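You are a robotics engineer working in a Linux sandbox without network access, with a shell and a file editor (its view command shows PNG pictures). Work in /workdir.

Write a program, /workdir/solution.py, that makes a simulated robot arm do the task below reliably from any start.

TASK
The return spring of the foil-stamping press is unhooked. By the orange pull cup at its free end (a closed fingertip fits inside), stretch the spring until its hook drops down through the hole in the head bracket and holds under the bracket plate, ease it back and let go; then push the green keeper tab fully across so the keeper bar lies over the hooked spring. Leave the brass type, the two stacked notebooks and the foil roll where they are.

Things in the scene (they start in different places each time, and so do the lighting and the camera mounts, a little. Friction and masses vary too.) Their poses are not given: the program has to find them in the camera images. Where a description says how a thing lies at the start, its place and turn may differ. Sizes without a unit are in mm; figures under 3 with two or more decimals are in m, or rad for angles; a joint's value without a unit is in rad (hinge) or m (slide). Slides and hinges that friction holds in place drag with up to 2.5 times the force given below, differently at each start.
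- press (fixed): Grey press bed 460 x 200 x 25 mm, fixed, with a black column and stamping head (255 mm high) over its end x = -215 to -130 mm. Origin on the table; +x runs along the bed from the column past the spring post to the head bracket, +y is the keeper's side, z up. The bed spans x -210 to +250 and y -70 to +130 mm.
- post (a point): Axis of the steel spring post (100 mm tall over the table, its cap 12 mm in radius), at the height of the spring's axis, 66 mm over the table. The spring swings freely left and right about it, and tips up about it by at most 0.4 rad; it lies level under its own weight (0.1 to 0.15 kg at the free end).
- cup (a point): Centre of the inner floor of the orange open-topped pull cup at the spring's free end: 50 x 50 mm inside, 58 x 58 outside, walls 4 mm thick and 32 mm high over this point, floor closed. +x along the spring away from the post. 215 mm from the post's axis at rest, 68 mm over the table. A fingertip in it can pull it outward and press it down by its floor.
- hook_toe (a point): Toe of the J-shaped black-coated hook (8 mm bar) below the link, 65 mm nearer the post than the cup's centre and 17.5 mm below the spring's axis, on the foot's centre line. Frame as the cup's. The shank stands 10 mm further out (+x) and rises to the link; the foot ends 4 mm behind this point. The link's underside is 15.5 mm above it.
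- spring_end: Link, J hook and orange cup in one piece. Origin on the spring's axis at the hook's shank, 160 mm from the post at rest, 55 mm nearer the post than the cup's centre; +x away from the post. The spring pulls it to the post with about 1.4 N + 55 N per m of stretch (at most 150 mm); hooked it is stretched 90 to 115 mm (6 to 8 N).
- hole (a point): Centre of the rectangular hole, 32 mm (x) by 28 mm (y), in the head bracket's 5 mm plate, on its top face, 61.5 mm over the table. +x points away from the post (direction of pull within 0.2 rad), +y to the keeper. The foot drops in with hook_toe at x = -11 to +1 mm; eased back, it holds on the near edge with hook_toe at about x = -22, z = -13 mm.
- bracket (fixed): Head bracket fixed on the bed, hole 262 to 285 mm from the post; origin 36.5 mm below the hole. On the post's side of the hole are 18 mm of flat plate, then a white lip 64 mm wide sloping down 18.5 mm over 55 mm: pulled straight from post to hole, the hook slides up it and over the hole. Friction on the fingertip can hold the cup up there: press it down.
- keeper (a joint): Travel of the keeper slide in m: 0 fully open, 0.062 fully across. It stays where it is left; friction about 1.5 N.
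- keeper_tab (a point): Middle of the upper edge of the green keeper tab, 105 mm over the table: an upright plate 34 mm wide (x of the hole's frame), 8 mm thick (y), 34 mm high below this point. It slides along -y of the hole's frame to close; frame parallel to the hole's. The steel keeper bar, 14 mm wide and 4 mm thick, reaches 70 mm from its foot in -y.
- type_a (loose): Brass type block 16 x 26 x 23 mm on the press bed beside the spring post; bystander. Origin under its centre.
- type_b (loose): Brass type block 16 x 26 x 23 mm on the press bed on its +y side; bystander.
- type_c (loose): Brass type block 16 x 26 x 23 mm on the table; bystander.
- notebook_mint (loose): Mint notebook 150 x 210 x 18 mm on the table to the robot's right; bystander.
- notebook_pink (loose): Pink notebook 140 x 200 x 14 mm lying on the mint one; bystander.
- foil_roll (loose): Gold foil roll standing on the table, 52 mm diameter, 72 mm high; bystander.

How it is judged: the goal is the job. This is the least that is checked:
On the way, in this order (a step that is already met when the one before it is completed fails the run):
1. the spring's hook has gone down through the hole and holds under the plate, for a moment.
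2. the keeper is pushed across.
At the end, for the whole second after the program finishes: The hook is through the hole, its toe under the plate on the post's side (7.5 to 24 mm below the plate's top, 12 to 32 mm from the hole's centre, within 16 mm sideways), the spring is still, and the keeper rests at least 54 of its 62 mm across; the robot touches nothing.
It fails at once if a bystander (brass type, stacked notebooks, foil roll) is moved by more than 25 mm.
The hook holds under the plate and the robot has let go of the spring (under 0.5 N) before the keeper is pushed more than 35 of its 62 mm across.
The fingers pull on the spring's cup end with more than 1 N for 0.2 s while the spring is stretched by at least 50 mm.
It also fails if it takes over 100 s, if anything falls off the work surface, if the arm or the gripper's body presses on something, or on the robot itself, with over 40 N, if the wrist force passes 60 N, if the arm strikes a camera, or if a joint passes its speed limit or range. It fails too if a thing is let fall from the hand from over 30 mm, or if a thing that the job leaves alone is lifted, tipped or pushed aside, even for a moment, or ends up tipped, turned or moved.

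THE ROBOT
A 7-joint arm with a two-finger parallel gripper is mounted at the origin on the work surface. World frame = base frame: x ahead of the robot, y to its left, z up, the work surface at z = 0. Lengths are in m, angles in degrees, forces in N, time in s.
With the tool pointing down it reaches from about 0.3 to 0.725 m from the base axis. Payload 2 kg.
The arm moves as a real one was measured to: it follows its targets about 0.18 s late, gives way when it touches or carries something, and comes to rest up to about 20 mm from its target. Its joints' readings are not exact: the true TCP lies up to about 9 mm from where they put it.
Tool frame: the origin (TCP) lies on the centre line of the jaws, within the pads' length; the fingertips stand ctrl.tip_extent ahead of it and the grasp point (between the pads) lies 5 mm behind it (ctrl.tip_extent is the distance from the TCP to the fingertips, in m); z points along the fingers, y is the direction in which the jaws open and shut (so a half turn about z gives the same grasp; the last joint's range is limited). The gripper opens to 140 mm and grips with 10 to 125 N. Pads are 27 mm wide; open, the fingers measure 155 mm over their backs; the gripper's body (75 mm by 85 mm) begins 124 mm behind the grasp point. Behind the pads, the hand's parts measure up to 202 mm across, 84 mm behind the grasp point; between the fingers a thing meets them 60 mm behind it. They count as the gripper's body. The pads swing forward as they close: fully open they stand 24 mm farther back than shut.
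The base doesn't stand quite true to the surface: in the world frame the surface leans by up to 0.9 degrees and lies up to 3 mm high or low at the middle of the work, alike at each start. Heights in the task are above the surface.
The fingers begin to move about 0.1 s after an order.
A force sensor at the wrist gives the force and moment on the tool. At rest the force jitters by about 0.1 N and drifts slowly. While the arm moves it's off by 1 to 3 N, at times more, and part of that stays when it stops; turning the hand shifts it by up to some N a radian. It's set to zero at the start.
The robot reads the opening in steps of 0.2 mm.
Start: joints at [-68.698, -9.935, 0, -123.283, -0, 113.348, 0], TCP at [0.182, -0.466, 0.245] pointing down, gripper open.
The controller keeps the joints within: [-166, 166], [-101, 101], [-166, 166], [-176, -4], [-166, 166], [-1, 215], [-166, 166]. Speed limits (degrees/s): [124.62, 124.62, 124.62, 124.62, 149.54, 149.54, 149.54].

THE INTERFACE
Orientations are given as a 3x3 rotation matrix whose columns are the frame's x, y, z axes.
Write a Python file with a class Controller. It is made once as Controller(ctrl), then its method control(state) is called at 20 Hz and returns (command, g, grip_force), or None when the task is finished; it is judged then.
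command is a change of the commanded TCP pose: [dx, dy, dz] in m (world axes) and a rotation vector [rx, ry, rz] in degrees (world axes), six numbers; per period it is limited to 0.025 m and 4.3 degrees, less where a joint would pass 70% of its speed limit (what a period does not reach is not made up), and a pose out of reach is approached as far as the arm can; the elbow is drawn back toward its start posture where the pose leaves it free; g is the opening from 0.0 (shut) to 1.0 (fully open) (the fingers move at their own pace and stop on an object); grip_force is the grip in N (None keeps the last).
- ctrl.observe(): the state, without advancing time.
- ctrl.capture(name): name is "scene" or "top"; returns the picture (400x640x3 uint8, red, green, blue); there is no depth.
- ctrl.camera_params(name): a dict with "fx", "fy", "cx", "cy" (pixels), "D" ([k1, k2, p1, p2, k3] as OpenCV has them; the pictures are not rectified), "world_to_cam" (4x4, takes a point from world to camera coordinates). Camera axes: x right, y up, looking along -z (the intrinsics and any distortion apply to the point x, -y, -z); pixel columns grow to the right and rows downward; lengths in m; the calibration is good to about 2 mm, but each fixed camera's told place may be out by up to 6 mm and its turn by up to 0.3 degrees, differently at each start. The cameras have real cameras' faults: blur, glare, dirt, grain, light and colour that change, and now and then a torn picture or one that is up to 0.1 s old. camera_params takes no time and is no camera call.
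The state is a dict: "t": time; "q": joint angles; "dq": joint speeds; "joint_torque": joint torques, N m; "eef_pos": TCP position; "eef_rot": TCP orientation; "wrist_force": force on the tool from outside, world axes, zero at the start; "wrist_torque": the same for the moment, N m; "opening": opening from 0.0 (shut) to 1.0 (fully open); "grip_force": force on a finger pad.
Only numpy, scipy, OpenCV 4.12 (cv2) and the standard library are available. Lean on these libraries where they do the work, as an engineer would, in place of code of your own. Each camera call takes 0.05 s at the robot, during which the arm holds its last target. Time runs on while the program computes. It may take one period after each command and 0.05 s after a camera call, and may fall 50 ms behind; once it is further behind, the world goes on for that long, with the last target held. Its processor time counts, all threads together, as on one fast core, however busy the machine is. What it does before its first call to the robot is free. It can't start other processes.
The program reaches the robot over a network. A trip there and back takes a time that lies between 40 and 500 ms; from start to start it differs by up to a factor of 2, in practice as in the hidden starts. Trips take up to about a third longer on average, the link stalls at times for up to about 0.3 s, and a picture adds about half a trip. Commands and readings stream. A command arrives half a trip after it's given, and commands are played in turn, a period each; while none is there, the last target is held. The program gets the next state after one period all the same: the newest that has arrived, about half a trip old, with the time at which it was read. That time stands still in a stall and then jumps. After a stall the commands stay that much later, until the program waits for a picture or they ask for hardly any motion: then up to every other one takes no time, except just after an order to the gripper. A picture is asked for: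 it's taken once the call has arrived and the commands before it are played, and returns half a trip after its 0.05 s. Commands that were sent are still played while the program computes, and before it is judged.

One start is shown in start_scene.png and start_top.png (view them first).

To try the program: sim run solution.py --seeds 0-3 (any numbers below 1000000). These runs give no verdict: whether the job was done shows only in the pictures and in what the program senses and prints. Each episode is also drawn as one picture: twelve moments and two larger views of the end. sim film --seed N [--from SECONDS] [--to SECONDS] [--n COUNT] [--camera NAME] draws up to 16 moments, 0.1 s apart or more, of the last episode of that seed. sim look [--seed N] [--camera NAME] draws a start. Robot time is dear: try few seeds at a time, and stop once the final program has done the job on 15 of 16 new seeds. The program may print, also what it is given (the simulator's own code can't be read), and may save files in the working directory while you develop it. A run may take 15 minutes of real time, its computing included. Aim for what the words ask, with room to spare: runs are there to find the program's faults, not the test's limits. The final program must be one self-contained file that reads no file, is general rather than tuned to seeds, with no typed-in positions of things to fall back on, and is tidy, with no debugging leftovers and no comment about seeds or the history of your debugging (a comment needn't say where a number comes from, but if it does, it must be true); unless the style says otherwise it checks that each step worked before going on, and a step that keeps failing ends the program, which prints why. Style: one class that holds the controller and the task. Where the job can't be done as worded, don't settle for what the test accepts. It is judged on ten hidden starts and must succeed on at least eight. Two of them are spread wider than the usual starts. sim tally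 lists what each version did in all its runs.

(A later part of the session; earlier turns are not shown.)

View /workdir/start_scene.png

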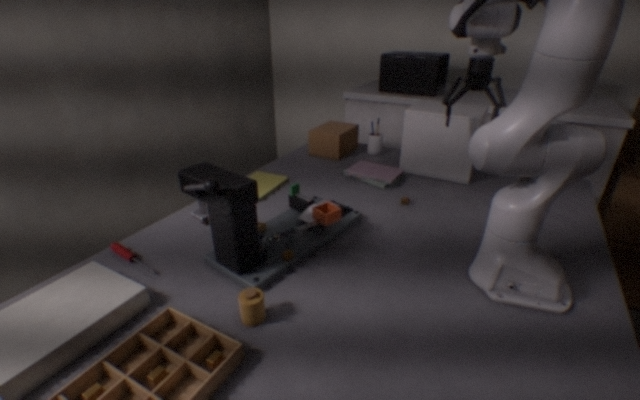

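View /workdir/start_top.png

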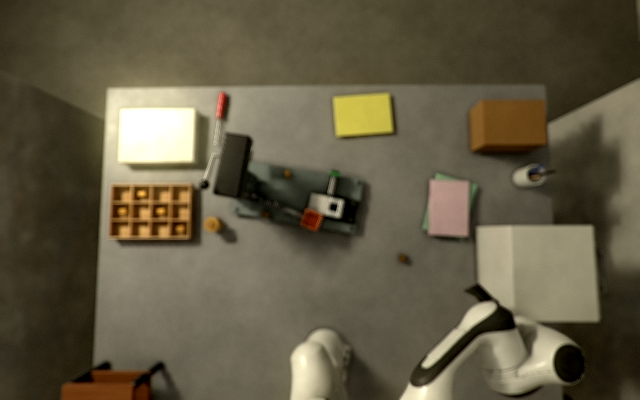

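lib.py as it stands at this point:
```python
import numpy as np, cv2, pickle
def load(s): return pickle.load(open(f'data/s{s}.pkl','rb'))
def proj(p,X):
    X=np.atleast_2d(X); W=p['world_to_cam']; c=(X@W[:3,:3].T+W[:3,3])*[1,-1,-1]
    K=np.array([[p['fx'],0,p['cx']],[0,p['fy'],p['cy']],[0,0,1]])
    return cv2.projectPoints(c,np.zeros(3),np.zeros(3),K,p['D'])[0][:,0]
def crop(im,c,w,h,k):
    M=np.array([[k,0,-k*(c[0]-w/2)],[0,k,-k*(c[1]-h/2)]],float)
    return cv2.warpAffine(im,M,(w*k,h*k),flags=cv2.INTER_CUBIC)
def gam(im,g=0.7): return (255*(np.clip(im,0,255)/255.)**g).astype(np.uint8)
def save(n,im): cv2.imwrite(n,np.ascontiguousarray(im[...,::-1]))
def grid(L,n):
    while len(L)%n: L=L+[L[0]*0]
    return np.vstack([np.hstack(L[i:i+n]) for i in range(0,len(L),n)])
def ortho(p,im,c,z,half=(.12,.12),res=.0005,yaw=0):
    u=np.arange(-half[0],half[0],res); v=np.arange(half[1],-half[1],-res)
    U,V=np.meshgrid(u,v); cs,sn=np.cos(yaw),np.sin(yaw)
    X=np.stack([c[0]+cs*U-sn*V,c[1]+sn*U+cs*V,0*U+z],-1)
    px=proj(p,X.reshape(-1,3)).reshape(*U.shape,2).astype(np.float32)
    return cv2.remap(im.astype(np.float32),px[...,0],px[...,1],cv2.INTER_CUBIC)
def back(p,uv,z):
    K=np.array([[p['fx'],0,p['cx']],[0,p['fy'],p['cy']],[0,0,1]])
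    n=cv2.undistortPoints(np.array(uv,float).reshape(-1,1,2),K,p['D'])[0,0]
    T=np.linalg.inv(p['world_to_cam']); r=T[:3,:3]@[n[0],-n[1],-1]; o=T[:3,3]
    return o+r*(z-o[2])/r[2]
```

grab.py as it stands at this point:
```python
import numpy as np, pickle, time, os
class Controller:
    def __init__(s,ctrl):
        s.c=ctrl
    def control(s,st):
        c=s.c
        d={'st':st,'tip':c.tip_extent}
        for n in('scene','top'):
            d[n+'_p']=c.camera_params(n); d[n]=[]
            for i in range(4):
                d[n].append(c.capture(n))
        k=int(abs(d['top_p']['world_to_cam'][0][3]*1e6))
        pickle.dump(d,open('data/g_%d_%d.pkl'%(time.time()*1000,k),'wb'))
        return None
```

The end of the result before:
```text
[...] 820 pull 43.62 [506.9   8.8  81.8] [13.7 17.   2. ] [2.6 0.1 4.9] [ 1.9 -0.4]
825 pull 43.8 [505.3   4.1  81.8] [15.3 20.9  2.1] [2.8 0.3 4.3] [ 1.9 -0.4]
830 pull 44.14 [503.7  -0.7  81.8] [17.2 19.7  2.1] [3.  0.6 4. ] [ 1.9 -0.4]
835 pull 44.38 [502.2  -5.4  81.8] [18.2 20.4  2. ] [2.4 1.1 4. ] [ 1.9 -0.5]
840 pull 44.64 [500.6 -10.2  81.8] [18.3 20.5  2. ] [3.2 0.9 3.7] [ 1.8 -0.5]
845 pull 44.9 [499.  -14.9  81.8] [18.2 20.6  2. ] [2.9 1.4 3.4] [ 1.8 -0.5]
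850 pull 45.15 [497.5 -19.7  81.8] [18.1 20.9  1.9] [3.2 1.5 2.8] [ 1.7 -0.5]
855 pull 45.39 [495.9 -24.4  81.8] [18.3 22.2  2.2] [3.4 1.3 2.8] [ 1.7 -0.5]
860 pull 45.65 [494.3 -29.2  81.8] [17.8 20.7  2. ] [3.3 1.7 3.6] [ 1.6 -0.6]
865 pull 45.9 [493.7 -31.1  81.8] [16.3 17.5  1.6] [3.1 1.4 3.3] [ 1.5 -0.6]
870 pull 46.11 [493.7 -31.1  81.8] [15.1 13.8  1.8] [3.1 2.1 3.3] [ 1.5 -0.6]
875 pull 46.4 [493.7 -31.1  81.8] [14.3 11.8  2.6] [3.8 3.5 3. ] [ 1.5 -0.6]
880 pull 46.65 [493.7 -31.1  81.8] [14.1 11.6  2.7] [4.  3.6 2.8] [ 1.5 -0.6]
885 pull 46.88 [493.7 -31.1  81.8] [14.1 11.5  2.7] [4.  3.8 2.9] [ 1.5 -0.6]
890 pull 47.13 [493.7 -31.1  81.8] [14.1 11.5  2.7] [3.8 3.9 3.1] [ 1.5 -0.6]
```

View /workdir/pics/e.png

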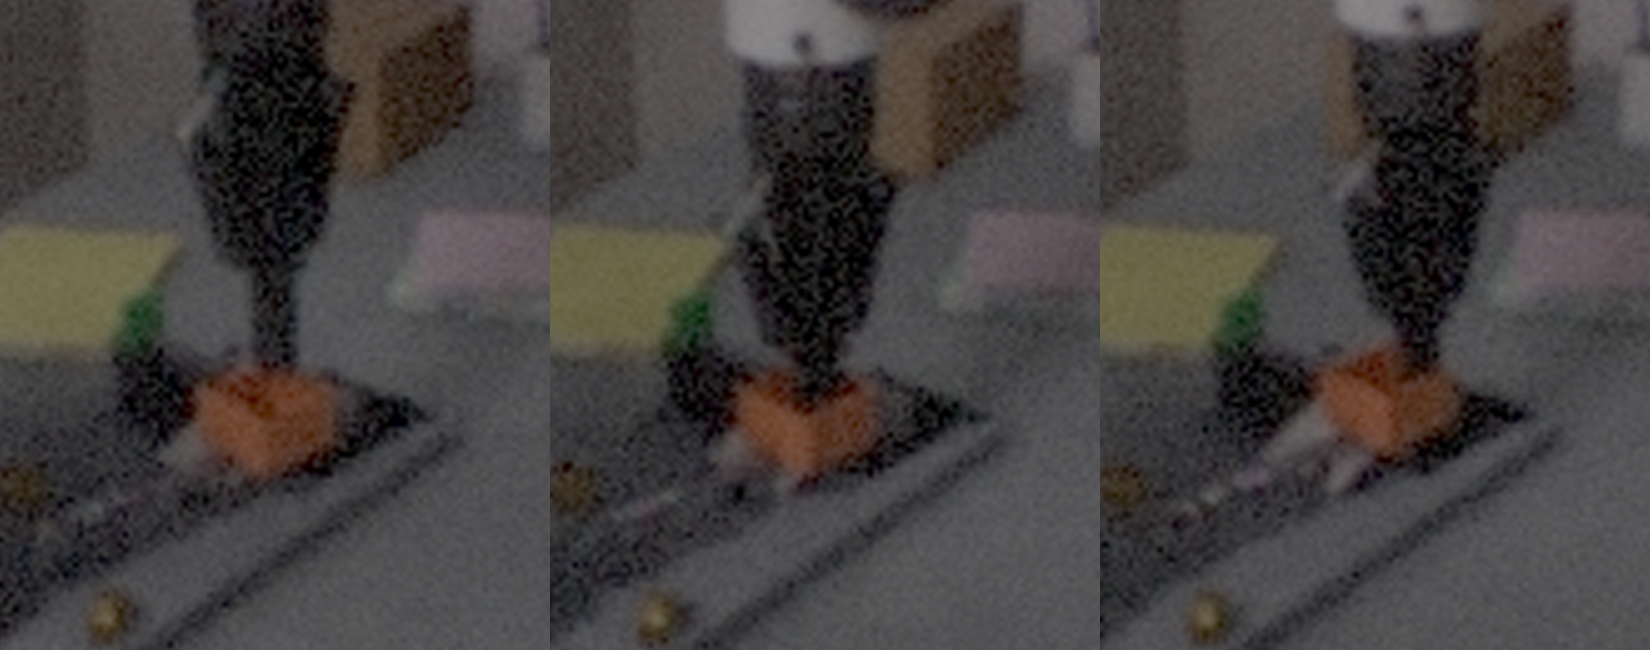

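```bash
cd /workdir; cat > solution.py <<'E'
"""Hook the press's return spring into its bracket and close the keeper over it.

The top camera locates the cup, the hole and the keeper tab. The shut fingertip
enters the cup, swings the spring into line, draws it out and presses the hook
through the hole, while the scene camera shows where the cup sits on the finger.
Lengths are in m and angles in rad. A pose on the table is (x, y, yaw).
"""
import itertools
from collections import deque

import cv2
import numpy as np
from scipy import ndimage
from scipy.optimize import least_squares
from scipy.spatial.transform import Rotation
from scipy.special import ndtr


class Controller:
    """The task is one generator that yields a command per control period."""

    # Spring and cup
    CUP_RADIUS = 0.215          # post to the cup's centre, at rest
    CUP_FLOOR = 0.068
    CUP_RIM = 0.100
    WALL_GAP = 0.0175           # centred fingertip to the wall it pulls on
    SPRING_PRELOAD = 1.4        # N
    SPRING_RATE = 55.0          # N/m
    # Bracket and keeper, in the hole's frame
    PLATE_TOP = 0.0615
    DROP_X = 0.060              # the cup's centre when the foot is over the hole
    HOOKED_X = 0.043            # the cup's centre when the hook holds
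    CUP_LIFT = 0.021            # the cup's rise when the foot stands on the plate
    TAB_OPEN = (-0.020, 0.116)
    TAB_TOP = 0.105
    KEEPER_TRAVEL = 0.062
    # Arm
    PERIOD = 0.05
    STIFFNESS = 500.0           # N/m at the fingertip
    TRIM_GAIN = 0.9             # 1/s
    TRAVEL_Z = 0.30
    TIME_LIMIT = 97.0
    UP = np.array([0.0, 0.0, 1.0])
    DOWN = Rotation.from_euler("x", np.pi)

    def __init__(self, ctrl):
        self.ctrl = ctrl
        self.cameras = {name: ctrl.camera_params(name) for name in ("top", "scene")}
        self.state = ctrl.observe()
        self.fresh = False
        self.forces = deque([self.state["wrist_force"]], maxlen=4)
        # Hand poses: fingertip position and rotation vector away from DOWN.
        self.goal = self.hand()
        self.sent = self.goal.copy()
        self.trim = np.zeros(6)
        self.past_goals = deque([self.goal] * 40, maxlen=40)
        self.lag = 14           # periods from a command to its reading
        self.step = "starting"
        self.task = self.run()

    def control(self, state):
        self.fresh = state["t"] > self.state["t"]
        self.state = state
        if self.fresh:
            self.forces.append(state["wrist_force"])
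        try:
            if state["t"] > self.TIME_LIMIT:
                raise RuntimeError("out of time")
            return next(self.task), 0.0, 40.0
        except StopIteration:
            print("Done: the spring is hooked and the keeper is across.")
        except RuntimeError as reason:
            print(f"Stopped while {self.step}: {reason}.")
        return None

    # ------------------------------------------------------------------ task

    def run(self):
        self.step = "finding the press"
        yield from self.survey()
        self.step = "entering the cup"
        yield from self.enter_cup()
        self.step = "hooking the spring"
        yield from self.hook_spring()
        yield from self.check_hooked()
        self.step = "closing the keeper"
        yield from self.close_keeper()

    def survey(self):
        """Find the cup, the hole and the tab, and from them the line of pull."""
        yield from self.move(self.tip_at(z=self.TRAVEL_Z), 0.15)
        for _ in range(3):
            found = self.find_press(self.picture("top", 3))
            if found:
                break
        else:
            raise RuntimeError("the cup, hole and tab were not recognised")
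        self.cup, self.hole, self.tab = found
        self.post = self.place(self.cup, [-self.CUP_RADIUS, 0, 0])[:2]
        span = self.hole[:2] - self.post
        self.span = np.linalg.norm(span)
        self.pull_yaw = np.arctan2(span[1], span[0])
        self.along = self.heading(self.pull_yaw)
        self.across = np.cross(self.UP, self.along)
        # The cameras disagree by a fixed shift, which the resting cup reveals.
        seen = self.cup_in_scene(self.cup, 0.0, np.zeros(2))
        self.scene_shift = None if seen is None else seen - self.cup[:2]

    def enter_cup(self):
        """Lower the fingertip to the cup's floor, shifting it if it meets the rim."""
        turn = self.hand_turn(self.cup[2])
        hover = self.CUP_RIM + 0.014
        yield from self.move(self.place(self.cup, [0, 0, self.TRAVEL_Z - 0.05]), 0.22, turn)
        for x, y in ((0, 0), (0, 0.011), (0, -0.011), (0.013, 0), (-0.013, 0)):
            yield from self.move(self.place(self.cup, [x, y, hover]), 0.10)
            yield from self.settle(0.002)
            touch = yield from self.probe(-self.UP, 0.075, 0.018, 3.0, self.force())
            if touch is not None and touch[2] < (self.CUP_FLOOR + self.CUP_RIM) / 2:
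                self.floor = touch[2]
                # The finger's offset from the cup's centre, along and across the spring.
                self.grip = np.array([self.WALL_GAP, self.local(self.cup, touch)[1]])
                self.unloaded = self.force_before_probe
                return
            yield from self.move(self.tip_at(z=hover), 0.05)
        raise RuntimeError("the fingertip did not reach the cup's floor")

    def hook_spring(self):
        """Stretch the spring until the hook is over the hole, press it in, ease back."""
        yield from self.line_up()
        radius = self.span + self.DROP_X
        search = iter([(-0.010, 0), (0.020, 0), (-0.010, 0.014), (0, -0.028), (0, 0.014)])
        for _ in range(5):
            yield from self.carry(radius, self.pull_yaw, self.CUP_LIFT + 0.005, 0.035)
            yield from self.settle(0.002)
            height = yield from self.press_cup()
            if height < self.CUP_LIFT / 2:
                if (yield from self.ease_back()):
                    return
            elif self.correct_grip(radius, self.CUP_LIFT) > 0.004:
                continue
            self.grip += next(search)
        raise RuntimeError("the hook did not catch in the hole")

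    def line_up(self):
        """Take up the spring's tension and swing it in front of the lip."""
        radius = self.CUP_RADIUS + 0.012
        yield from self.move(self.tip_at(z=self.floor + 0.005), 0.03)
        yield from self.hold(0.4)
        yield from self.carry(radius, self.cup[2], 0.005, 0.025)
        yield from self.hold(0.4)
        yield from self.carry(radius, self.pull_yaw, 0.005, 0.03)
        yield from self.settle(0.003)
        self.correct_grip(radius, 0.0)

    def carry(self, radius, yaw, height, speed):
        """Move the cup to a distance and bearing from the post and a height over rest."""
        tip = self.place([*self.post, yaw], [radius + self.grip[0], self.grip[1], self.floor + height])
        tension = self.SPRING_PRELOAD + self.SPRING_RATE * (radius - self.CUP_RADIUS)
        yield from self.move(tip, speed, self.hand_turn(yaw), tension * self.heading(yaw))

    def correct_grip(self, radius, lift):
        """Measure where the cup sits on the finger; return how much that changed."""
        if self.scene_shift is None:
            return 0.0
        expected = [*(self.post + radius * self.along[:2]), self.pull_yaw]
        seen = self.cup_in_scene(expected, lift, self.scene_shift)
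        if seen is None:
            return 0.0
        grip = self.local([*seen, self.pull_yaw], self.hand())
        change = np.linalg.norm(grip - self.grip)
        if change > 0.025:
            return 0.0
        self.grip = grip
        return change

    def press_cup(self):
        """Press the cup down; return the fingertip's height over the resting floor."""
        yield from self.probe(-self.UP, 0.06, 0.016, 6.0, self.unloaded)
        yield from self.hold(self.lag * self.PERIOD, -self.UP)
        return self.hand()[2] - self.floor

    def ease_back(self):
        """Return to the middle of the hooked cup; True if the hook took the tension."""
        pulling = (self.force() - self.unloaded) @ self.along
        centre = self.place([*self.post, self.pull_yaw],
                            [self.span + self.HOOKED_X + self.grip[0] - self.WALL_GAP,
                             self.grip[1], self.floor - 0.004])
        yield from self.move(centre, 0.02, load=np.zeros(3), free=-self.UP)
        yield from self.move(self.tip_at(z=self.floor + 0.006), 0.03)
        yield from self.settle(0.004)
        left = (self.force() - self.unloaded) @ self.along
        return left > -3.0

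    def check_hooked(self):
        """Leave the cup and confirm from above that it stays beyond the hole."""
        yield from self.stand_aside()
        expected = [*(self.hole[:2] + self.HOOKED_X * self.along[:2]), self.pull_yaw]
        for _ in range(3):
            cup, quality = self.fit_cup(self.picture("top", 1), expected)
            x, y = self.local(expected, cup)
            if quality > 0.8 and abs(x) < 0.010 and abs(y) < 0.022:
                return
        raise RuntimeError("the cup is not where a hooked spring holds it")

    def close_keeper(self):
        """Push the tab against its stop and confirm its travel from above."""
        push = -self.heading(self.hole[2] + np.pi / 2)
        start = np.append(self.tab, self.floor - self.CUP_FLOOR + self.TAB_TOP - 0.019)
        behind = start - 0.036 * push
        turn = self.hand_turn(self.hole[2], behind)
        for force in (7.0, 12.0):
            yield from self.move(behind + 0.10 * self.UP, 0.22, turn)
            yield from self.move(behind + 0.035 * self.UP, 0.10)
            yield from self.settle(0.005)
            yield from self.move(behind, 0.05)
            yield from self.settle(0.004)
            yield from self.probe(push, self.KEEPER_TRAVEL + 0.08, 0.025, force, self.force())
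            yield from self.hold(0.5, push)
            yield from self.move(self.hand()[:3] - 0.02 * push, 0.06, free=push)
            yield from self.stand_aside()
            tab, quality = self.fit_tab(self.picture("top", 2), self.tab + self.KEEPER_TRAVEL * push[:2],
                                        self.hole[2])
            if quality > 0.7 and (tab - self.tab) @ push[:2] > self.KEEPER_TRAVEL - 0.007:
                return
        raise RuntimeError("the tab did not go fully across")

    def stand_aside(self):
        """Rise and swing the arm out of the top camera's view of the bracket."""
        yield from self.move(self.tip_at(z=self.CUP_RIM + 0.06), 0.06)
        bearing = np.arctan2(self.hole[1], self.hole[0]) - 0.45
        tip = 0.42 * self.heading(bearing) + (self.TRAVEL_Z - 0.05) * self.UP
        yield from self.move(tip, 0.22, self.hand_turn(self.hole[2]))
        yield from self.hold(0.2)

    # ---------------------------------------------------------------- motion

    def hand(self):
        """The measured hand pose."""
        rot = self.state["eef_rot"]
        turn = (Rotation.from_matrix(rot) * self.DOWN.inv()).as_rotvec()
        return np.append(self.state["eef_pos"] + self.ctrl.tip_extent * rot[:, 2], turn)

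    def force(self):
        return np.mean(self.forces, axis=0)

    def tip_at(self, z):
        return np.append(self.goal[:2], z)

    def hand_turn(self, yaw, tip=None):
        """Fingers down with the jaws along yaw, leaning outward if the tip is far out."""
        turn = Rotation.from_rotvec((yaw % np.pi - np.pi / 2) * self.UP)
        if tip is not None:
            reach = np.linalg.norm(tip[:2])
            lean = np.clip((reach - 0.67) / 0.35, 0.0, 0.4)
            turn = Rotation.from_rotvec(lean * np.cross(tip, self.UP) / reach) * turn
        return turn.as_rotvec()

    def command(self, goal, free=None):
        """One period's command toward goal, with the arm's tracking error trimmed out.

        The error is taken against the nearest of the goals sent about one lag ago.
        Nothing is trimmed along the direction free, in which the arm may press.
        """
        self.goal = goal
        self.past_goals.appendleft(goal)
        if self.fresh:
            errors = np.array(self.past_goals)[self.lag - 3:self.lag + 4] - self.hand()
            if free is not None:
                errors[:, :3] -= np.outer(errors[:, :3] @ free, free)
            error = errors[np.argmin(np.linalg.norm(errors * np.repeat([1, 0.1], 3), axis=1))]
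            limit = np.repeat([0.010, 0.03], 3)
            gain = self.TRIM_GAIN * self.PERIOD * np.repeat([1, 0.5], 3)
            self.trim = np.clip(self.trim + gain * np.clip(error, -limit, limit), -4 * limit, 4 * limit)
        target = goal + self.trim
        target[:3] += self.load / self.STIFFNESS
        old, new = Rotation.from_rotvec(self.sent[3:]), Rotation.from_rotvec(target[3:])
        shift = target[:3] - self.sent[:3] + self.ctrl.tip_extent * (new.apply(self.UP) - old.apply(self.UP))
        self.sent = target
        return np.append(shift, (new * old.inv()).as_rotvec(degrees=True))

    load = np.zeros(3)

    def move(self, tip, speed, turn=None, load=None, free=None):
        """Go straight to a fingertip position, ending with the arm leaning into load (N)."""
        start, start_load = self.goal, self.load
        end = np.append(tip, start[3:] if turn is None else turn)
        load = start_load if load is None else load
        duration = max(np.linalg.norm((end - start)[:3]) / speed,
                       np.linalg.norm((end - start)[3:]) / 0.6, 0.4)
        for phase in np.linspace(0, np.pi, int(duration / self.PERIOD) + 2)[1:]:
            share = (1 - np.cos(phase)) / 2
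            self.load = start_load + share * (load - start_load)
            yield self.command(start + share * (end - start), free)

    def hold(self, duration, free=None):
        for _ in range(round(duration / self.PERIOD)):
            yield self.command(self.goal, free)

    def settle(self, tolerance, patience=3.0):
        """Wait until the fingertip is at its goal, at most patience seconds past the lag."""
        yield from self.hold(self.lag * self.PERIOD)
        for _ in range(round(patience / self.PERIOD)):
            error = np.abs(self.goal - self.hand())[:3]
            if np.all(error < tolerance * np.array([1, 1, 2])):
                return
            yield self.command(self.goal)
        if error.max() > 0.015:
            raise RuntimeError("the arm did not reach its target")

    def probe(self, direction, distance, speed, threshold, unloaded):
        """Advance until resisted by threshold N; return the fingertip there, or None."""
        self.force_before_probe = unloaded
        step = np.append(direction * speed * self.PERIOD, np.zeros(3))
        steps = round(distance / (speed * self.PERIOD))
        for count in range(steps + self.lag):
            if (unloaded - self.force()) @ direction > threshold:
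                return self.hand()[:3]
            yield self.command(self.goal + step * (count < steps), direction)
        return None

    # ------------------------------------------------------------ perception

    def picture(self, name, count):
        """The white-balanced median of some frames."""
        frames = [self.ctrl.capture(name) for _ in range(count)]
        image = np.median(frames, axis=0)
        grey = np.maximum(np.median(image[::4, ::4], axis=(0, 1)), 1.0)
        return image * grey.mean() / grey

    @staticmethod
    def orange(image):
        return image[..., 0] - image[..., 1:].max(axis=-1)

    @staticmethod
    def green(image):
        return image[..., 1] - image[..., ::2].mean(axis=-1)

    def find_press(self, image):
        """The cup's pose, the hole's pose and the tab's place in a top picture, or None."""
        brightness = ndimage.gaussian_filter(image.mean(axis=-1), 1.0)
        cups = self.blobs(self.orange(image), 5.0, 0.085)
        tabs = self.blobs(self.green(image), 2.0, 0.090)
        # The hole is a dark spot in a bright ring, at a known offset from the tab.
        spots = self.box((-0.024, 0, 0.024), (-0.022, 0, 0.022), (self.PLATE_TOP,))
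        guesses = []
        for (cup, cup_score), (tab, tab_score) in itertools.product(cups, tabs):
            for yaw in np.radians(np.arange(-180, 180, 2)):
                hole = [*self.place([*tab, yaw], [*np.negative(self.TAB_OPEN), 0])[:2], yaw]
                x, y = self.local(hole, cup)
                if -0.12 < x < -0.02 and abs(y) < 0.13:
                    pixels = self.project("top", self.place(hole, spots))
                    values = ndimage.map_coordinates(brightness, pixels.T[::-1], order=1)
                    contrast = np.percentile(np.delete(values, 4), 35) - values[4]
                    guesses.append((contrast * cup_score * tab_score, cup, hole, tab))
        if not guesses:
            return None
        _, cup, hole, tab = max(guesses, key=lambda guess: guess[0])
        x, y = self.local(hole, cup)
        cup, cup_quality = self.fit_cup(image, [*cup, hole[2] + np.arcsin(y / self.CUP_RADIUS)])
        hole, hole_quality = self.fit_hole(image, hole, cup)
        tab, tab_quality = self.fit_tab(image, tab, hole[2])
        span = np.linalg.norm(hole[:2] - self.place(cup, [-self.CUP_RADIUS, 0, 0])[:2])
        tab_error = np.linalg.norm(self.local(hole, tab) - self.TAB_OPEN)
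        if min(cup_quality, hole_quality, tab_quality) < 0.7 or not 0.24 < span < 0.31 or tab_error > 0.02:
            return None
        return cup, hole, tab

    def blobs(self, signal, sigma, height):
        """The strongest spots of a size (pixels) within the arm's reach: (place, strength)."""
        response = ndimage.gaussian_filter(signal, sigma) - ndimage.gaussian_filter(signal, 2.5 * sigma)
        rows, cols = np.nonzero((response == ndimage.maximum_filter(response, 15)) & (response > 1))
        if not len(rows):
            return []
        places = self.back_project("top", np.column_stack([cols, rows]), height)
        reach = np.linalg.norm(places, axis=1)
        spots = [(place, strength) for place, strength, r in zip(places, response[rows, cols], reach)
                 if 0.25 < r < 0.85]
        return sorted(spots, key=lambda spot: -spot[1])[:3]

    def cup_shapes(self, pose, lift=0.0):
        """The cup's body and its opening."""
        rim = self.CUP_RIM + lift
        return [self.place(pose, self.box((-0.029, 0.029), (-0.029, 0.029), (rim - 0.036, rim))),
                self.place(pose, self.box((-0.025, 0.025), (-0.025, 0.025), (rim,)))]

    def fit_cup(self, image, guess):
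        window = self.outline("top", self.cup_shapes(guess)[0], 6)
        return self.fit("top", self.orange(image), window, self.cup_shapes, guess)

    def fit_hole(self, image, guess, cup):
        lip = np.vstack([self.box((-0.089,), (-0.032, 0.032), (0.043,)),
                         self.box((-0.034,), (-0.032, 0.032), (self.PLATE_TOP,))])
        plate = self.box((-0.034, 0.033), (-0.032, 0.032), (self.PLATE_TOP,))
        hole = self.box((-0.016, 0.016), (-0.014, 0.014), (self.PLATE_TOP,))
        window = (self.outline("top", self.place(guess, np.vstack([lip, plate])), 3)
                  & ~self.outline("top", self.cup_shapes(cup)[0], 2))
        return self.fit("top", image.mean(axis=-1) ** 1.5, window,
                        lambda pose: [self.place(pose, part) for part in (lip, plate, hole)],
                        guess, shaded=True)

    def fit_tab(self, image, guess, yaw):
        tab = self.box((-0.017, 0.017), (-0.004, 0.004), (self.TAB_TOP - 0.034, self.TAB_TOP))
        window = self.outline("top", self.place([*guess, yaw], tab), 5)
        return self.fit("top", self.green(image), window, lambda xy: [self.place([*xy, yaw], tab)], guess)

    def cup_in_scene(self, guess, lift, shift):
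        """The cup's place by the scene camera, less shift; None if it is not clearly seen."""
        signal = self.orange(self.picture("scene", 2))
        column = self.place([*(self.post + shift), self.pull_yaw],
                            self.box((-0.11, -0.015), (-0.05, 0.15), (0.0, 0.26)))
        hidden = self.outline("scene", column, 1)

        def shapes(xy):
            return self.cup_shapes([*xy, guess[2]], lift)

        place = guess[:2] + shift
        for margin in (8, 5):
            body = shapes(place)[0]
            if hidden[self.outline("scene", body, 0)].mean() > 0.35:
                return None
            place, quality = self.fit("scene", signal, self.outline("scene", body, margin) & ~hidden,
                                      shapes, place)
        return place - shift if quality > 0.75 else None

    def fit(self, camera, signal, window, shapes, guess, shaded=False):
        """Fit blurred convex shapes of free brightness to the signal in a window.

        Returns the shapes' parameters and the share of the variance they explain.
        With shaded, each shape's brightness may slope across the picture.
        """
        pixels = np.argwhere(window)[:, ::-1].astype(float)
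        values = signal[window]
        slopes = (pixels - pixels.mean(axis=0)).T

        def residual(x):
            layers = [np.ones(len(values))]
            for points in shapes(guess + x[1:] * units):
                corners = self.project(camera, points)
                corners = corners[cv2.convexHull(corners.astype(np.float32), returnPoints=False)[:, 0]]
                edges = np.roll(corners, -1, axis=0) - corners
                normals = edges[:, ::-1] * [-1, 1] / np.linalg.norm(edges, axis=1, keepdims=True)
                depth = (pixels @ normals.T - (corners * normals).sum(axis=1)).min(axis=1)
                layers.append(ndtr(depth / (1.5 + np.tanh(x[0] / 3))))
            if shaded:
                layers += [layer * slope for layer in layers for slope in slopes]
            basis = np.column_stack(layers)
            return basis @ np.linalg.lstsq(basis, values, rcond=None)[0] - values

        guess = np.asarray(guess, float)
        units = np.array([0.002, 0.002, 0.04])[:len(guess)]
        result = least_squares(residual, np.zeros(len(guess) + 1), max_nfev=25, xtol=1e-3, ftol=1e-4)
        return guess + result.x[1:] * units, 1 - result.fun.var() / max(values.var(), 1e-9)

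    # -------------------------------------------------------------- geometry

    @staticmethod
    def heading(yaw):
        return np.array([np.cos(yaw), np.sin(yaw), 0.0])

    @staticmethod
    def box(xs, ys, zs):
        return np.array(list(itertools.product(xs, ys, zs)))

    @staticmethod
    def place(pose, points):
        """Points given in a pose's frame, in the world."""
        c, s = np.cos(pose[2]), np.sin(pose[2])
        return np.asarray(points) @ [[c, s, 0], [-s, c, 0], [0, 0, 1]] + [pose[0], pose[1], 0]

    @staticmethod
    def local(pose, point):
        """A world point's x and y in a pose's frame."""
        c, s = np.cos(pose[2]), np.sin(pose[2])
        return np.array([[c, s], [-s, c]]) @ np.subtract(point[:2], pose[:2])

    def lens(self, camera):
        """The camera matrix, the distortion and the world-to-camera transform for OpenCV."""
        p = self.cameras[camera]
        matrix = np.array([[p["fx"], 0, p["cx"]], [0, p["fy"], p["cy"]], [0, 0, 1]])
        return matrix, np.asarray(p["D"]), np.diag([1, -1, -1, 1]) @ p["world_to_cam"]

    def project(self, camera, points):
        matrix, distortion, view = self.lens(camera)
        points = points @ view[:3, :3].T + view[:3, 3]
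        return cv2.projectPoints(points, np.zeros(3), np.zeros(3), matrix, distortion)[0][:, 0]

    def back_project(self, camera, pixels, height):
        """The x and y at which the pixels' rays cross a height."""
        matrix, distortion, view = self.lens(camera)
        flat = cv2.undistortPoints(pixels.astype(float)[:, None], matrix, distortion)[:, 0]
        rays = np.column_stack([flat, np.ones(len(flat))]) @ view[:3, :3]
        eye = np.linalg.inv(view)[:3, 3]
        return (eye + rays * (height - eye[2]) / rays[:, 2:])[:, :2]

    def outline(self, camera, points, margin):
        """A mask of the points' convex outline, grown by margin pixels."""
        mask = np.zeros((400, 640), np.uint8)
        cv2.fillConvexPoly(mask, cv2.convexHull(np.rint(self.project(camera, points)).astype(np.int32)), 1)
        return cv2.dilate(mask, cv2.getStructuringElement(cv2.MORPH_ELLIPSE, (2 * margin + 1,) * 2)) > 0
E
cat > off.py <<'E'
from lib import *
import solution,time,sys
np.set_printoptions(precision=1,suppress=True,linewidth=200)
class F:
    tip_extent=.014
    def __init__(s,d): s.d=d; s.i=0
    def camera_params(s,n): return s.d[n+'_p']
    def observe(s): return s.d['st']
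    def capture(s,n): s.i+=1; return s.d[n][s.i%4]
if __name__=='__main__':
  for s in range(12):
    c=solution.Controller(F(load(s))); t=time.time()
    list(c.survey()); print(s,c.cup[:2]*1e3,c.hole[:2]*1e3,np.degrees([c.cup[2],c.hole[2],c.pull_yaw]),round(c.span*1e3),c.local(c.hole,c.tab)*1e3,None if c.scene_shift is None else c.scene_shift*1e3,round(time.time()-t,2))
E
python3 off.py
cat > mkdev.sh <<'E'
#!/bin/bash
# dev build: the solution plus logging
sed 's/^class Controller:/class Base:/' solution.py > dev.py; cat devtail.py >> dev.py; [ -n "$1" ] && cat $1 >> dev.py; true
E
chmod +x mkdev.sh; cat > devtail.py <<'E'

import pickle,sys,inspect
np.set_printoptions(precision=1,suppress=True,linewidth=200)
class Controller(Base):
    def __init__(s,c):
        super().__init__(c); s.log=[]; s.pics=[]; s.last=None
    def where(s):
        g=s.task; n=[]
        while g is not None and g.gi_frame: n.append(g.gi_code.co_name); g=g.gi_yieldfrom
        return '/'.join(n[1:])
    def p(s,*a): print('%.1f'%s.state['t'],*a)
    def control(s,st):
        u=super().control(st); s.log.append((s.where(),st['t'],s.goal.copy(),s.sent.copy(),s.hand(),st['wrist_force'],st['q']))
        if u is None:
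            s.p('end')
            pickle.dump(dict(log=s.log,pics=s.pics,cams=s.cameras,v={k:v for k,v in s.__dict__.items() if isinstance(v,(np.ndarray,float))}),open('data/r_%d.pkl'%abs(s.cameras['top']['world_to_cam'][0][3]*1e6),'wb'))
        return u
    def picture(s,n,k):
        im=super().picture(n,k); s.pics.append((n,s.state['t'],s.hand(),np.clip(im,0,255).astype(np.uint8))); return im
    def survey(s):
        yield from super().survey()
        s.p('id %d'%abs(s.cameras['top']['world_to_cam'][0][3]*1e6),'cup',s.cup[:2]*1e3,'hole',s.hole[:2]*1e3,np.degrees([s.cup[2],s.hole[2],s.pull_yaw]),'span',round(s.span*1e3),'tab',s.local(s.hole,s.tab)*1e3,'shift',None if s.scene_shift is None else s.scene_shift*1e3,'lag',s.lag)
    def probe(s,*a):
        e=(s.hand()-s.goal)[:3]*1e3
        r=yield from super().probe(*a); s.p('probe from err',e,'->',None if r is None else r*1e3); return r
    def correct_grip(s,*a):
        g=s.grip.copy(); r=super().correct_grip(*a); s.p('grip',g*1e3,'->',s.grip*1e3); return r
    def press_cup(s):
        r=yield from super().press_cup(); s.p('press h %.1f'%(r*1e3),'F',s.F(),'tip',s.local([*s.hole[:2],s.pull_yaw],s.hand())*1e3-s.grip*1e3); return r
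    def F(s): f=s.force()-s.unloaded; return np.array([f@s.along,f@np.cross(s.UP,s.along),f[2]])
    def ease_back(s):
        r=yield from super().ease_back(); s.p('ease',r,s.F()); return r
    def fit_cup(s,im,g):
        r=super().fit_cup(im,g)
        if hasattr(s,'floor'): s.p('cup at',s.local([*s.hole[:2],s.pull_yaw],r[0])*1e3,'q %.2f'%r[1])
        return r
    def fit_tab(s,*a):
        r=super().fit_tab(*a)
        if hasattr(s,'floor'): s.p('tab at',s.local(s.hole,r[0])*1e3,'moved',(s.local(s.hole,r[0])-s.local(s.hole,s.tab))*1e3,'q %.2f'%r[1])
        return r
E
cat > show.py <<'E'
from lib import *
import sys
np.set_printoptions(precision=1,suppress=True,linewidth=200)
d=pickle.load(open(f'data/r_{sys.argv[1]}.pkl','rb')); v=d['v']; a=v['along']; R=np.array([a,np.cross([0,0,1],a),[0,0,1]]); o=np.r_[v['hole'][:2],0]
t0,t1,k=map(float,sys.argv[2:5])
for i,(w,t,g,s,h,f,q) in enumerate(d['log']):
    if t0<=t<=t1 and i%k==0: print('%.1f'%t,w[-28:],'goal',R@(g[:3]-o)*1e3,'off',R@(s-g)[:3]*1e3,'tip',R@(h[:3]-o)*1e3,'F',R@(f-v.get('unloaded',0)),np.degrees(h-g)[3:])
E
./mkdev.sh
```

```text
0 [ 421.8 -146.7] [ 462.3 -222.5] [-113.3  -98.9  -99.3] 277 [-18.8 113.7] [-13.6   2.8] 0.39
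1 [542.9  55.1] [601.6   8.7] [-91.6 -78.8 -78.6] 267 [-16.5 118.8] [ 2.6 -2.8] 0.32
2 [ 463.1 -126.9] [ 517.9 -203.1] [-114.2 -105.4  -97. ] 274 [-20.8 113. ] [-16.9  19.8] 0.34
3 [ 477.9 -172.9] [ 516.3 -216.4] [-99.2 -91.6 -89.1] 256 [-14.7 120.2] [-2.  15.8] 0.33
4 [511.2  26.6] [528.1 -36.8] [-108.3 -104.4 -100.7] 272 [-21.2 116.4] [3.8 2.5] 0.41
5 [469.9 -76.9] [ 532.5 -140. ] [-112.9 -101.9  -94.6] 262 [-22.  112.3] [5.9 1.5] 0.43
6 [426.5  -5.9] [464.8 -77.8] [-102.   -94.9  -91.3] 282 [-19.5 118.6] [7.7 2.1] 0.4
Traceback (most recent call last):
  File "/workdir/off.py", line 13, in <module>
    list(c.survey()); print(s,c.cup[:2]*1e3,c.hole[:2]*1e3,np.degrees([c.cup[2],c.hole[2],c.pull_yaw]),round(c.span*1e3),c.local(c.hole,c.tab)*1e3,None if c.scene_shift is None else c.scene_shift*1e3,round(time.time()-t,2))
    ~~~~^^^^^^^^^^^^
  File "/workdir/solution.py", line 97, in survey
    raise RuntimeError("the cup, hole and tab were not recognised")
RuntimeError: the cup, hole and tab were not recognised
```

```bash
cd /workdir; python3 -c "
from off import *
c=solution.Controller(F(load(7))); im=c.picture('top',3)
print(c.blobs(c.orange(im),5,.085),c.blobs(c.green(im),2,.09))
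o=c.fit
def f(*a,**k): r=o(*a,**k); print(a[4],r[0]*1e3,r[1]); return r
c.fit=f
print(c.find_press(im))
save('pics/e.png',crop(gam(im),(340,180),200,120,5))
"
```

```text
[(array([0.5, 0. ]), np.float64(44.07240425199864)), (array([0.4, 0.7]), np.float64(18.098715621478604)), (array([0.5, 0.4]), np.float64(17.61977391878733))] [(array([0.6, 0.6]), np.float64(30.897398618595425)), (array([0.4, 0.5]), np.float64(29.3967978711271)), (array([0.5, 0.6]), np.float64(27.633070255934406))]
[np.float64(0.4242229521024286), np.float64(0.7295507594396037), np.float64(-2.892122036115592)] [  437.2   712.3 -3017.9] 0.6873206010850702
[np.float64(0.41897594968918067), np.float64(0.6690638141099914), np.float64(-2.652900463031381)] [  433.6   694.4 -3017.7] 0.8819910384165544
[0.5 0.6] [491.4 574.2] 0.6891510261553102
None
```

```bash
cd /workdir; python3 - <<'E'
s=open('solution.py').read()
a=s.index("    def find_press"); b=s.index("    def blobs")
s=s[:a]+'''    def find_press(self, image):
        """The cup's pose, the hole's pose and the tab's place in a top picture, or None."""
        for _, cup, hole, tab in self.press_guesses(image)[:4]:
            swing = np.arcsin(self.local(hole, cup)[1] / self.CUP_RADIUS)
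            cup, cup_quality = self.fit_cup(image, [*cup, hole[2] + swing])
            hole, hole_quality = self.fit_hole(image, hole, cup)
            tab, tab_quality = self.fit_tab(image, tab, hole[2])
            span = np.linalg.norm(hole[:2] - self.place(cup, [-self.CUP_RADIUS, 0, 0])[:2])
            if (min(cup_quality, hole_quality, tab_quality) > 0.7 and 0.24 < span < 0.31
                    and np.linalg.norm(self.local(hole, tab) - self.TAB_OPEN) < 0.02):
                return cup, hole, tab
        return None

    def press_guesses(self, image):
        """Orange and green spots with a dark hole duly placed by them: (score, cup, hole, tab)."""
        brightness = ndimage.gaussian_filter(image.mean(axis=-1), 1.0)
        grid = self.box((-0.024, 0, 0.024), (-0.022, 0, 0.022), (self.PLATE_TOP,))
        guesses = []
        for (cup, cup_score), (tab, tab_score) in itertools.product(
                self.blobs(self.orange(image), 5.0, 0.085), self.blobs(self.green(image), 2.0, 0.090)):
            options = []
            for yaw in np.radians(np.arange(-180, 180, 2)):
                hole = [*self.place([*tab, yaw], [*np.negative(self.TAB_OPEN), 0])[:2], yaw]
                x, y = self.local(hole, cup)
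                if -0.12 < x < -0.02 and abs(y) < 0.13:
                    pixels = self.project("top", self.place(hole, grid))
                    values = ndimage.map_coordinates(brightness, pixels.T[::-1], order=1)
                    options.append((np.percentile(np.delete(values, 4), 35) - values[4], hole))
            if options:
                contrast, hole = max(options)
                guesses.append((contrast * cup_score * tab_score, cup, hole, tab))
        return sorted(guesses, key=lambda guess: -guess[0])

'''+s[b:]
s=s.replace("image[..., ::2].mean(axis=-1)","image[..., ::2].max(axis=-1)").replace("-spot[1])[:3]","-spot[1])[:4]")
open('solution.py','w').write(s)
E
python3 off.py; ./mkdev.sh; sim run dev.py --seeds 0-1
```

```text
0 [ 421.8 -146.7] [ 462.2 -222.7] [-113.3  -98.7  -99.3] 277 [-18.9 114. ] [-13.6   2.8] 0.39
1 [542.9  55.1] [601.6   8.7] [-91.6 -78.8 -78.6] 267 [-16.3 118.7] [ 2.6 -2.8] 0.39
2 [ 463.1 -126.9] [ 517.9 -203.1] [-114.2 -105.4  -97. ] 274 [-20.9 112.9] [-16.9  19.8] 0.43
3 [ 477.9 -172.9] [ 516.3 -216.4] [-99.2 -91.6 -89.1] 256 [-15.  119.8] [-2.  15.8] 0.42
4 [511.2  26.6] [528.1 -36.7] [-108.4 -104.  -100.8] 272 [-20.6 116.8] [3.8 2.5] 0.41
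5 [469.9 -76.9] [ 532.5 -140. ] [-112.9 -101.9  -94.6] 262 [-22.3 112.5] [5.9 1.5] 0.41
6 [426.5  -5.9] [464.8 -77.7] [-102.   -94.9  -91.3] 282 [-19. 119.] [7.7 2.1] 0.44
7 [525.1  23.1] [561.6 -34.8] [-103.8  -93.4  -93.2] 267 [-22.3 116. ] [-6.   5.8] 0.38
8 [458.8 -69.4] [ 532.6 -133.5] [-101.7  -86.4  -83.7] 276 [-18.8 115.8] [ 2.9 -1.3] 0.33
9 [ 451.1 -147.9] [ 537.4 -210.8] [-101.   -80.6  -80.6] 278 [-22.3 116.2] [-14.  12.] 0.49
10 [ 504.7 -102.6] [ 539.8 -170.3] [-108.9  -95.1  -97.3] 273 [-20.8 114.1] [0.5 1.8] 0.37
11 [457.8  -8.3] [484.4 -58.3] [-108.8 -104.1  -99.6] 257 [-14.8 117.7] [3.3 7.6] 0.43
seed 0: ran (75.82 s, 0.18 s of it while the program computed)
  peaks (forces smoothed over 0.04 s; joint_speed as a share of its limit): {'wrist_N': 21.09, 'joint_speed': 0.34}
  printed:
    0.2 id 24115 cup [ 421.8 -146.7] hole [ 462.2 -222.7] [-113.3  -98.7  -99.3] span 277 tab [-18.9 114. ] shift [-13.2   2.7] lag 14
    15.7 probe from err [ 1.3 -2.1 -2.5] -> [ 425.3 -148.2   68.4]
    22.4 grip [17.5  3.8] -> [28.  -4.5]
    34.0 probe from err [-0.2 -1.7 -3.4] -> [ 445.  -311.    69.2]
    34.7 press h 0.1 F [-8.5 -2.8 13.6] tip [63.2  4.4]
    38.1 ease True [ 1.3 -0.8  0.2]
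    40.7 cup at [46.8  1.7] q 0.97
    51.0 probe from err [ 1.7 -3.   0.8] -> [ 540.2 -216.7   89.1]
    55.5 tab at [-17.9  59.2] moved [  1.  -54.8] q 0.90
    67.5 probe from err [ 3.  -1.5  2.4] -> [ 540.6 -215.    88.8]
    72.4 tab at [-17.9  59.3] moved [  1.  -54.7] q 0.89
    Stopped while closing the keeper: the tab did not go fully across.
    72.4 end
seed 1: ran (59.66 s, 0.16 s of it while the program computed)
  peaks (forces smoothed over 0.04 s; joint_speed as a share of its limit): {'wrist_N': 16.36, 'joint_speed': 0.37}
  printed:
    0.3 id 2300 cup [543.1  55.1] hole [601.6   8.7] [-91.8 -78.8 -78.8] span 266 tab [-16.3 118.4] shift [ 1.9 -2.4] lag 14
    12.4 probe from err [ 1.9 -0.2 -2.4] -> [541.6  53.4 102.5]
    18.3 probe from err [-1.9 -0.1 -3.9] -> [558.1  55.1  70.9]
    24.3 grip [17.5 15. ] -> [24.2  6.1]
    33.9 probe from err [-0.7  1.   1.4] -> [628.6 -75.9  73.4]
    34.6 press h 0.5 F [-8.  -2.5 12.1] tip [64.1  5.9]
    38.3 ease True [1.6 0.8 2.6]
    41.3 cup at [46.  -1.2] q 0.98
    52.0 probe from err [2.5 0.8 2.6] -> [682.2  41.6  90.2]
    56.8 tab at [-17.8  57.4] moved [ -1.5 -61. ] q 0.88
    Done: the spring is hooked and the keeper is across.
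    56.8 end
seed 0 drawn, picture: /workdir/pics/film_17_0.png
seed 1 drawn, picture: /workdir/pics/film_17_1.png
2 run
```

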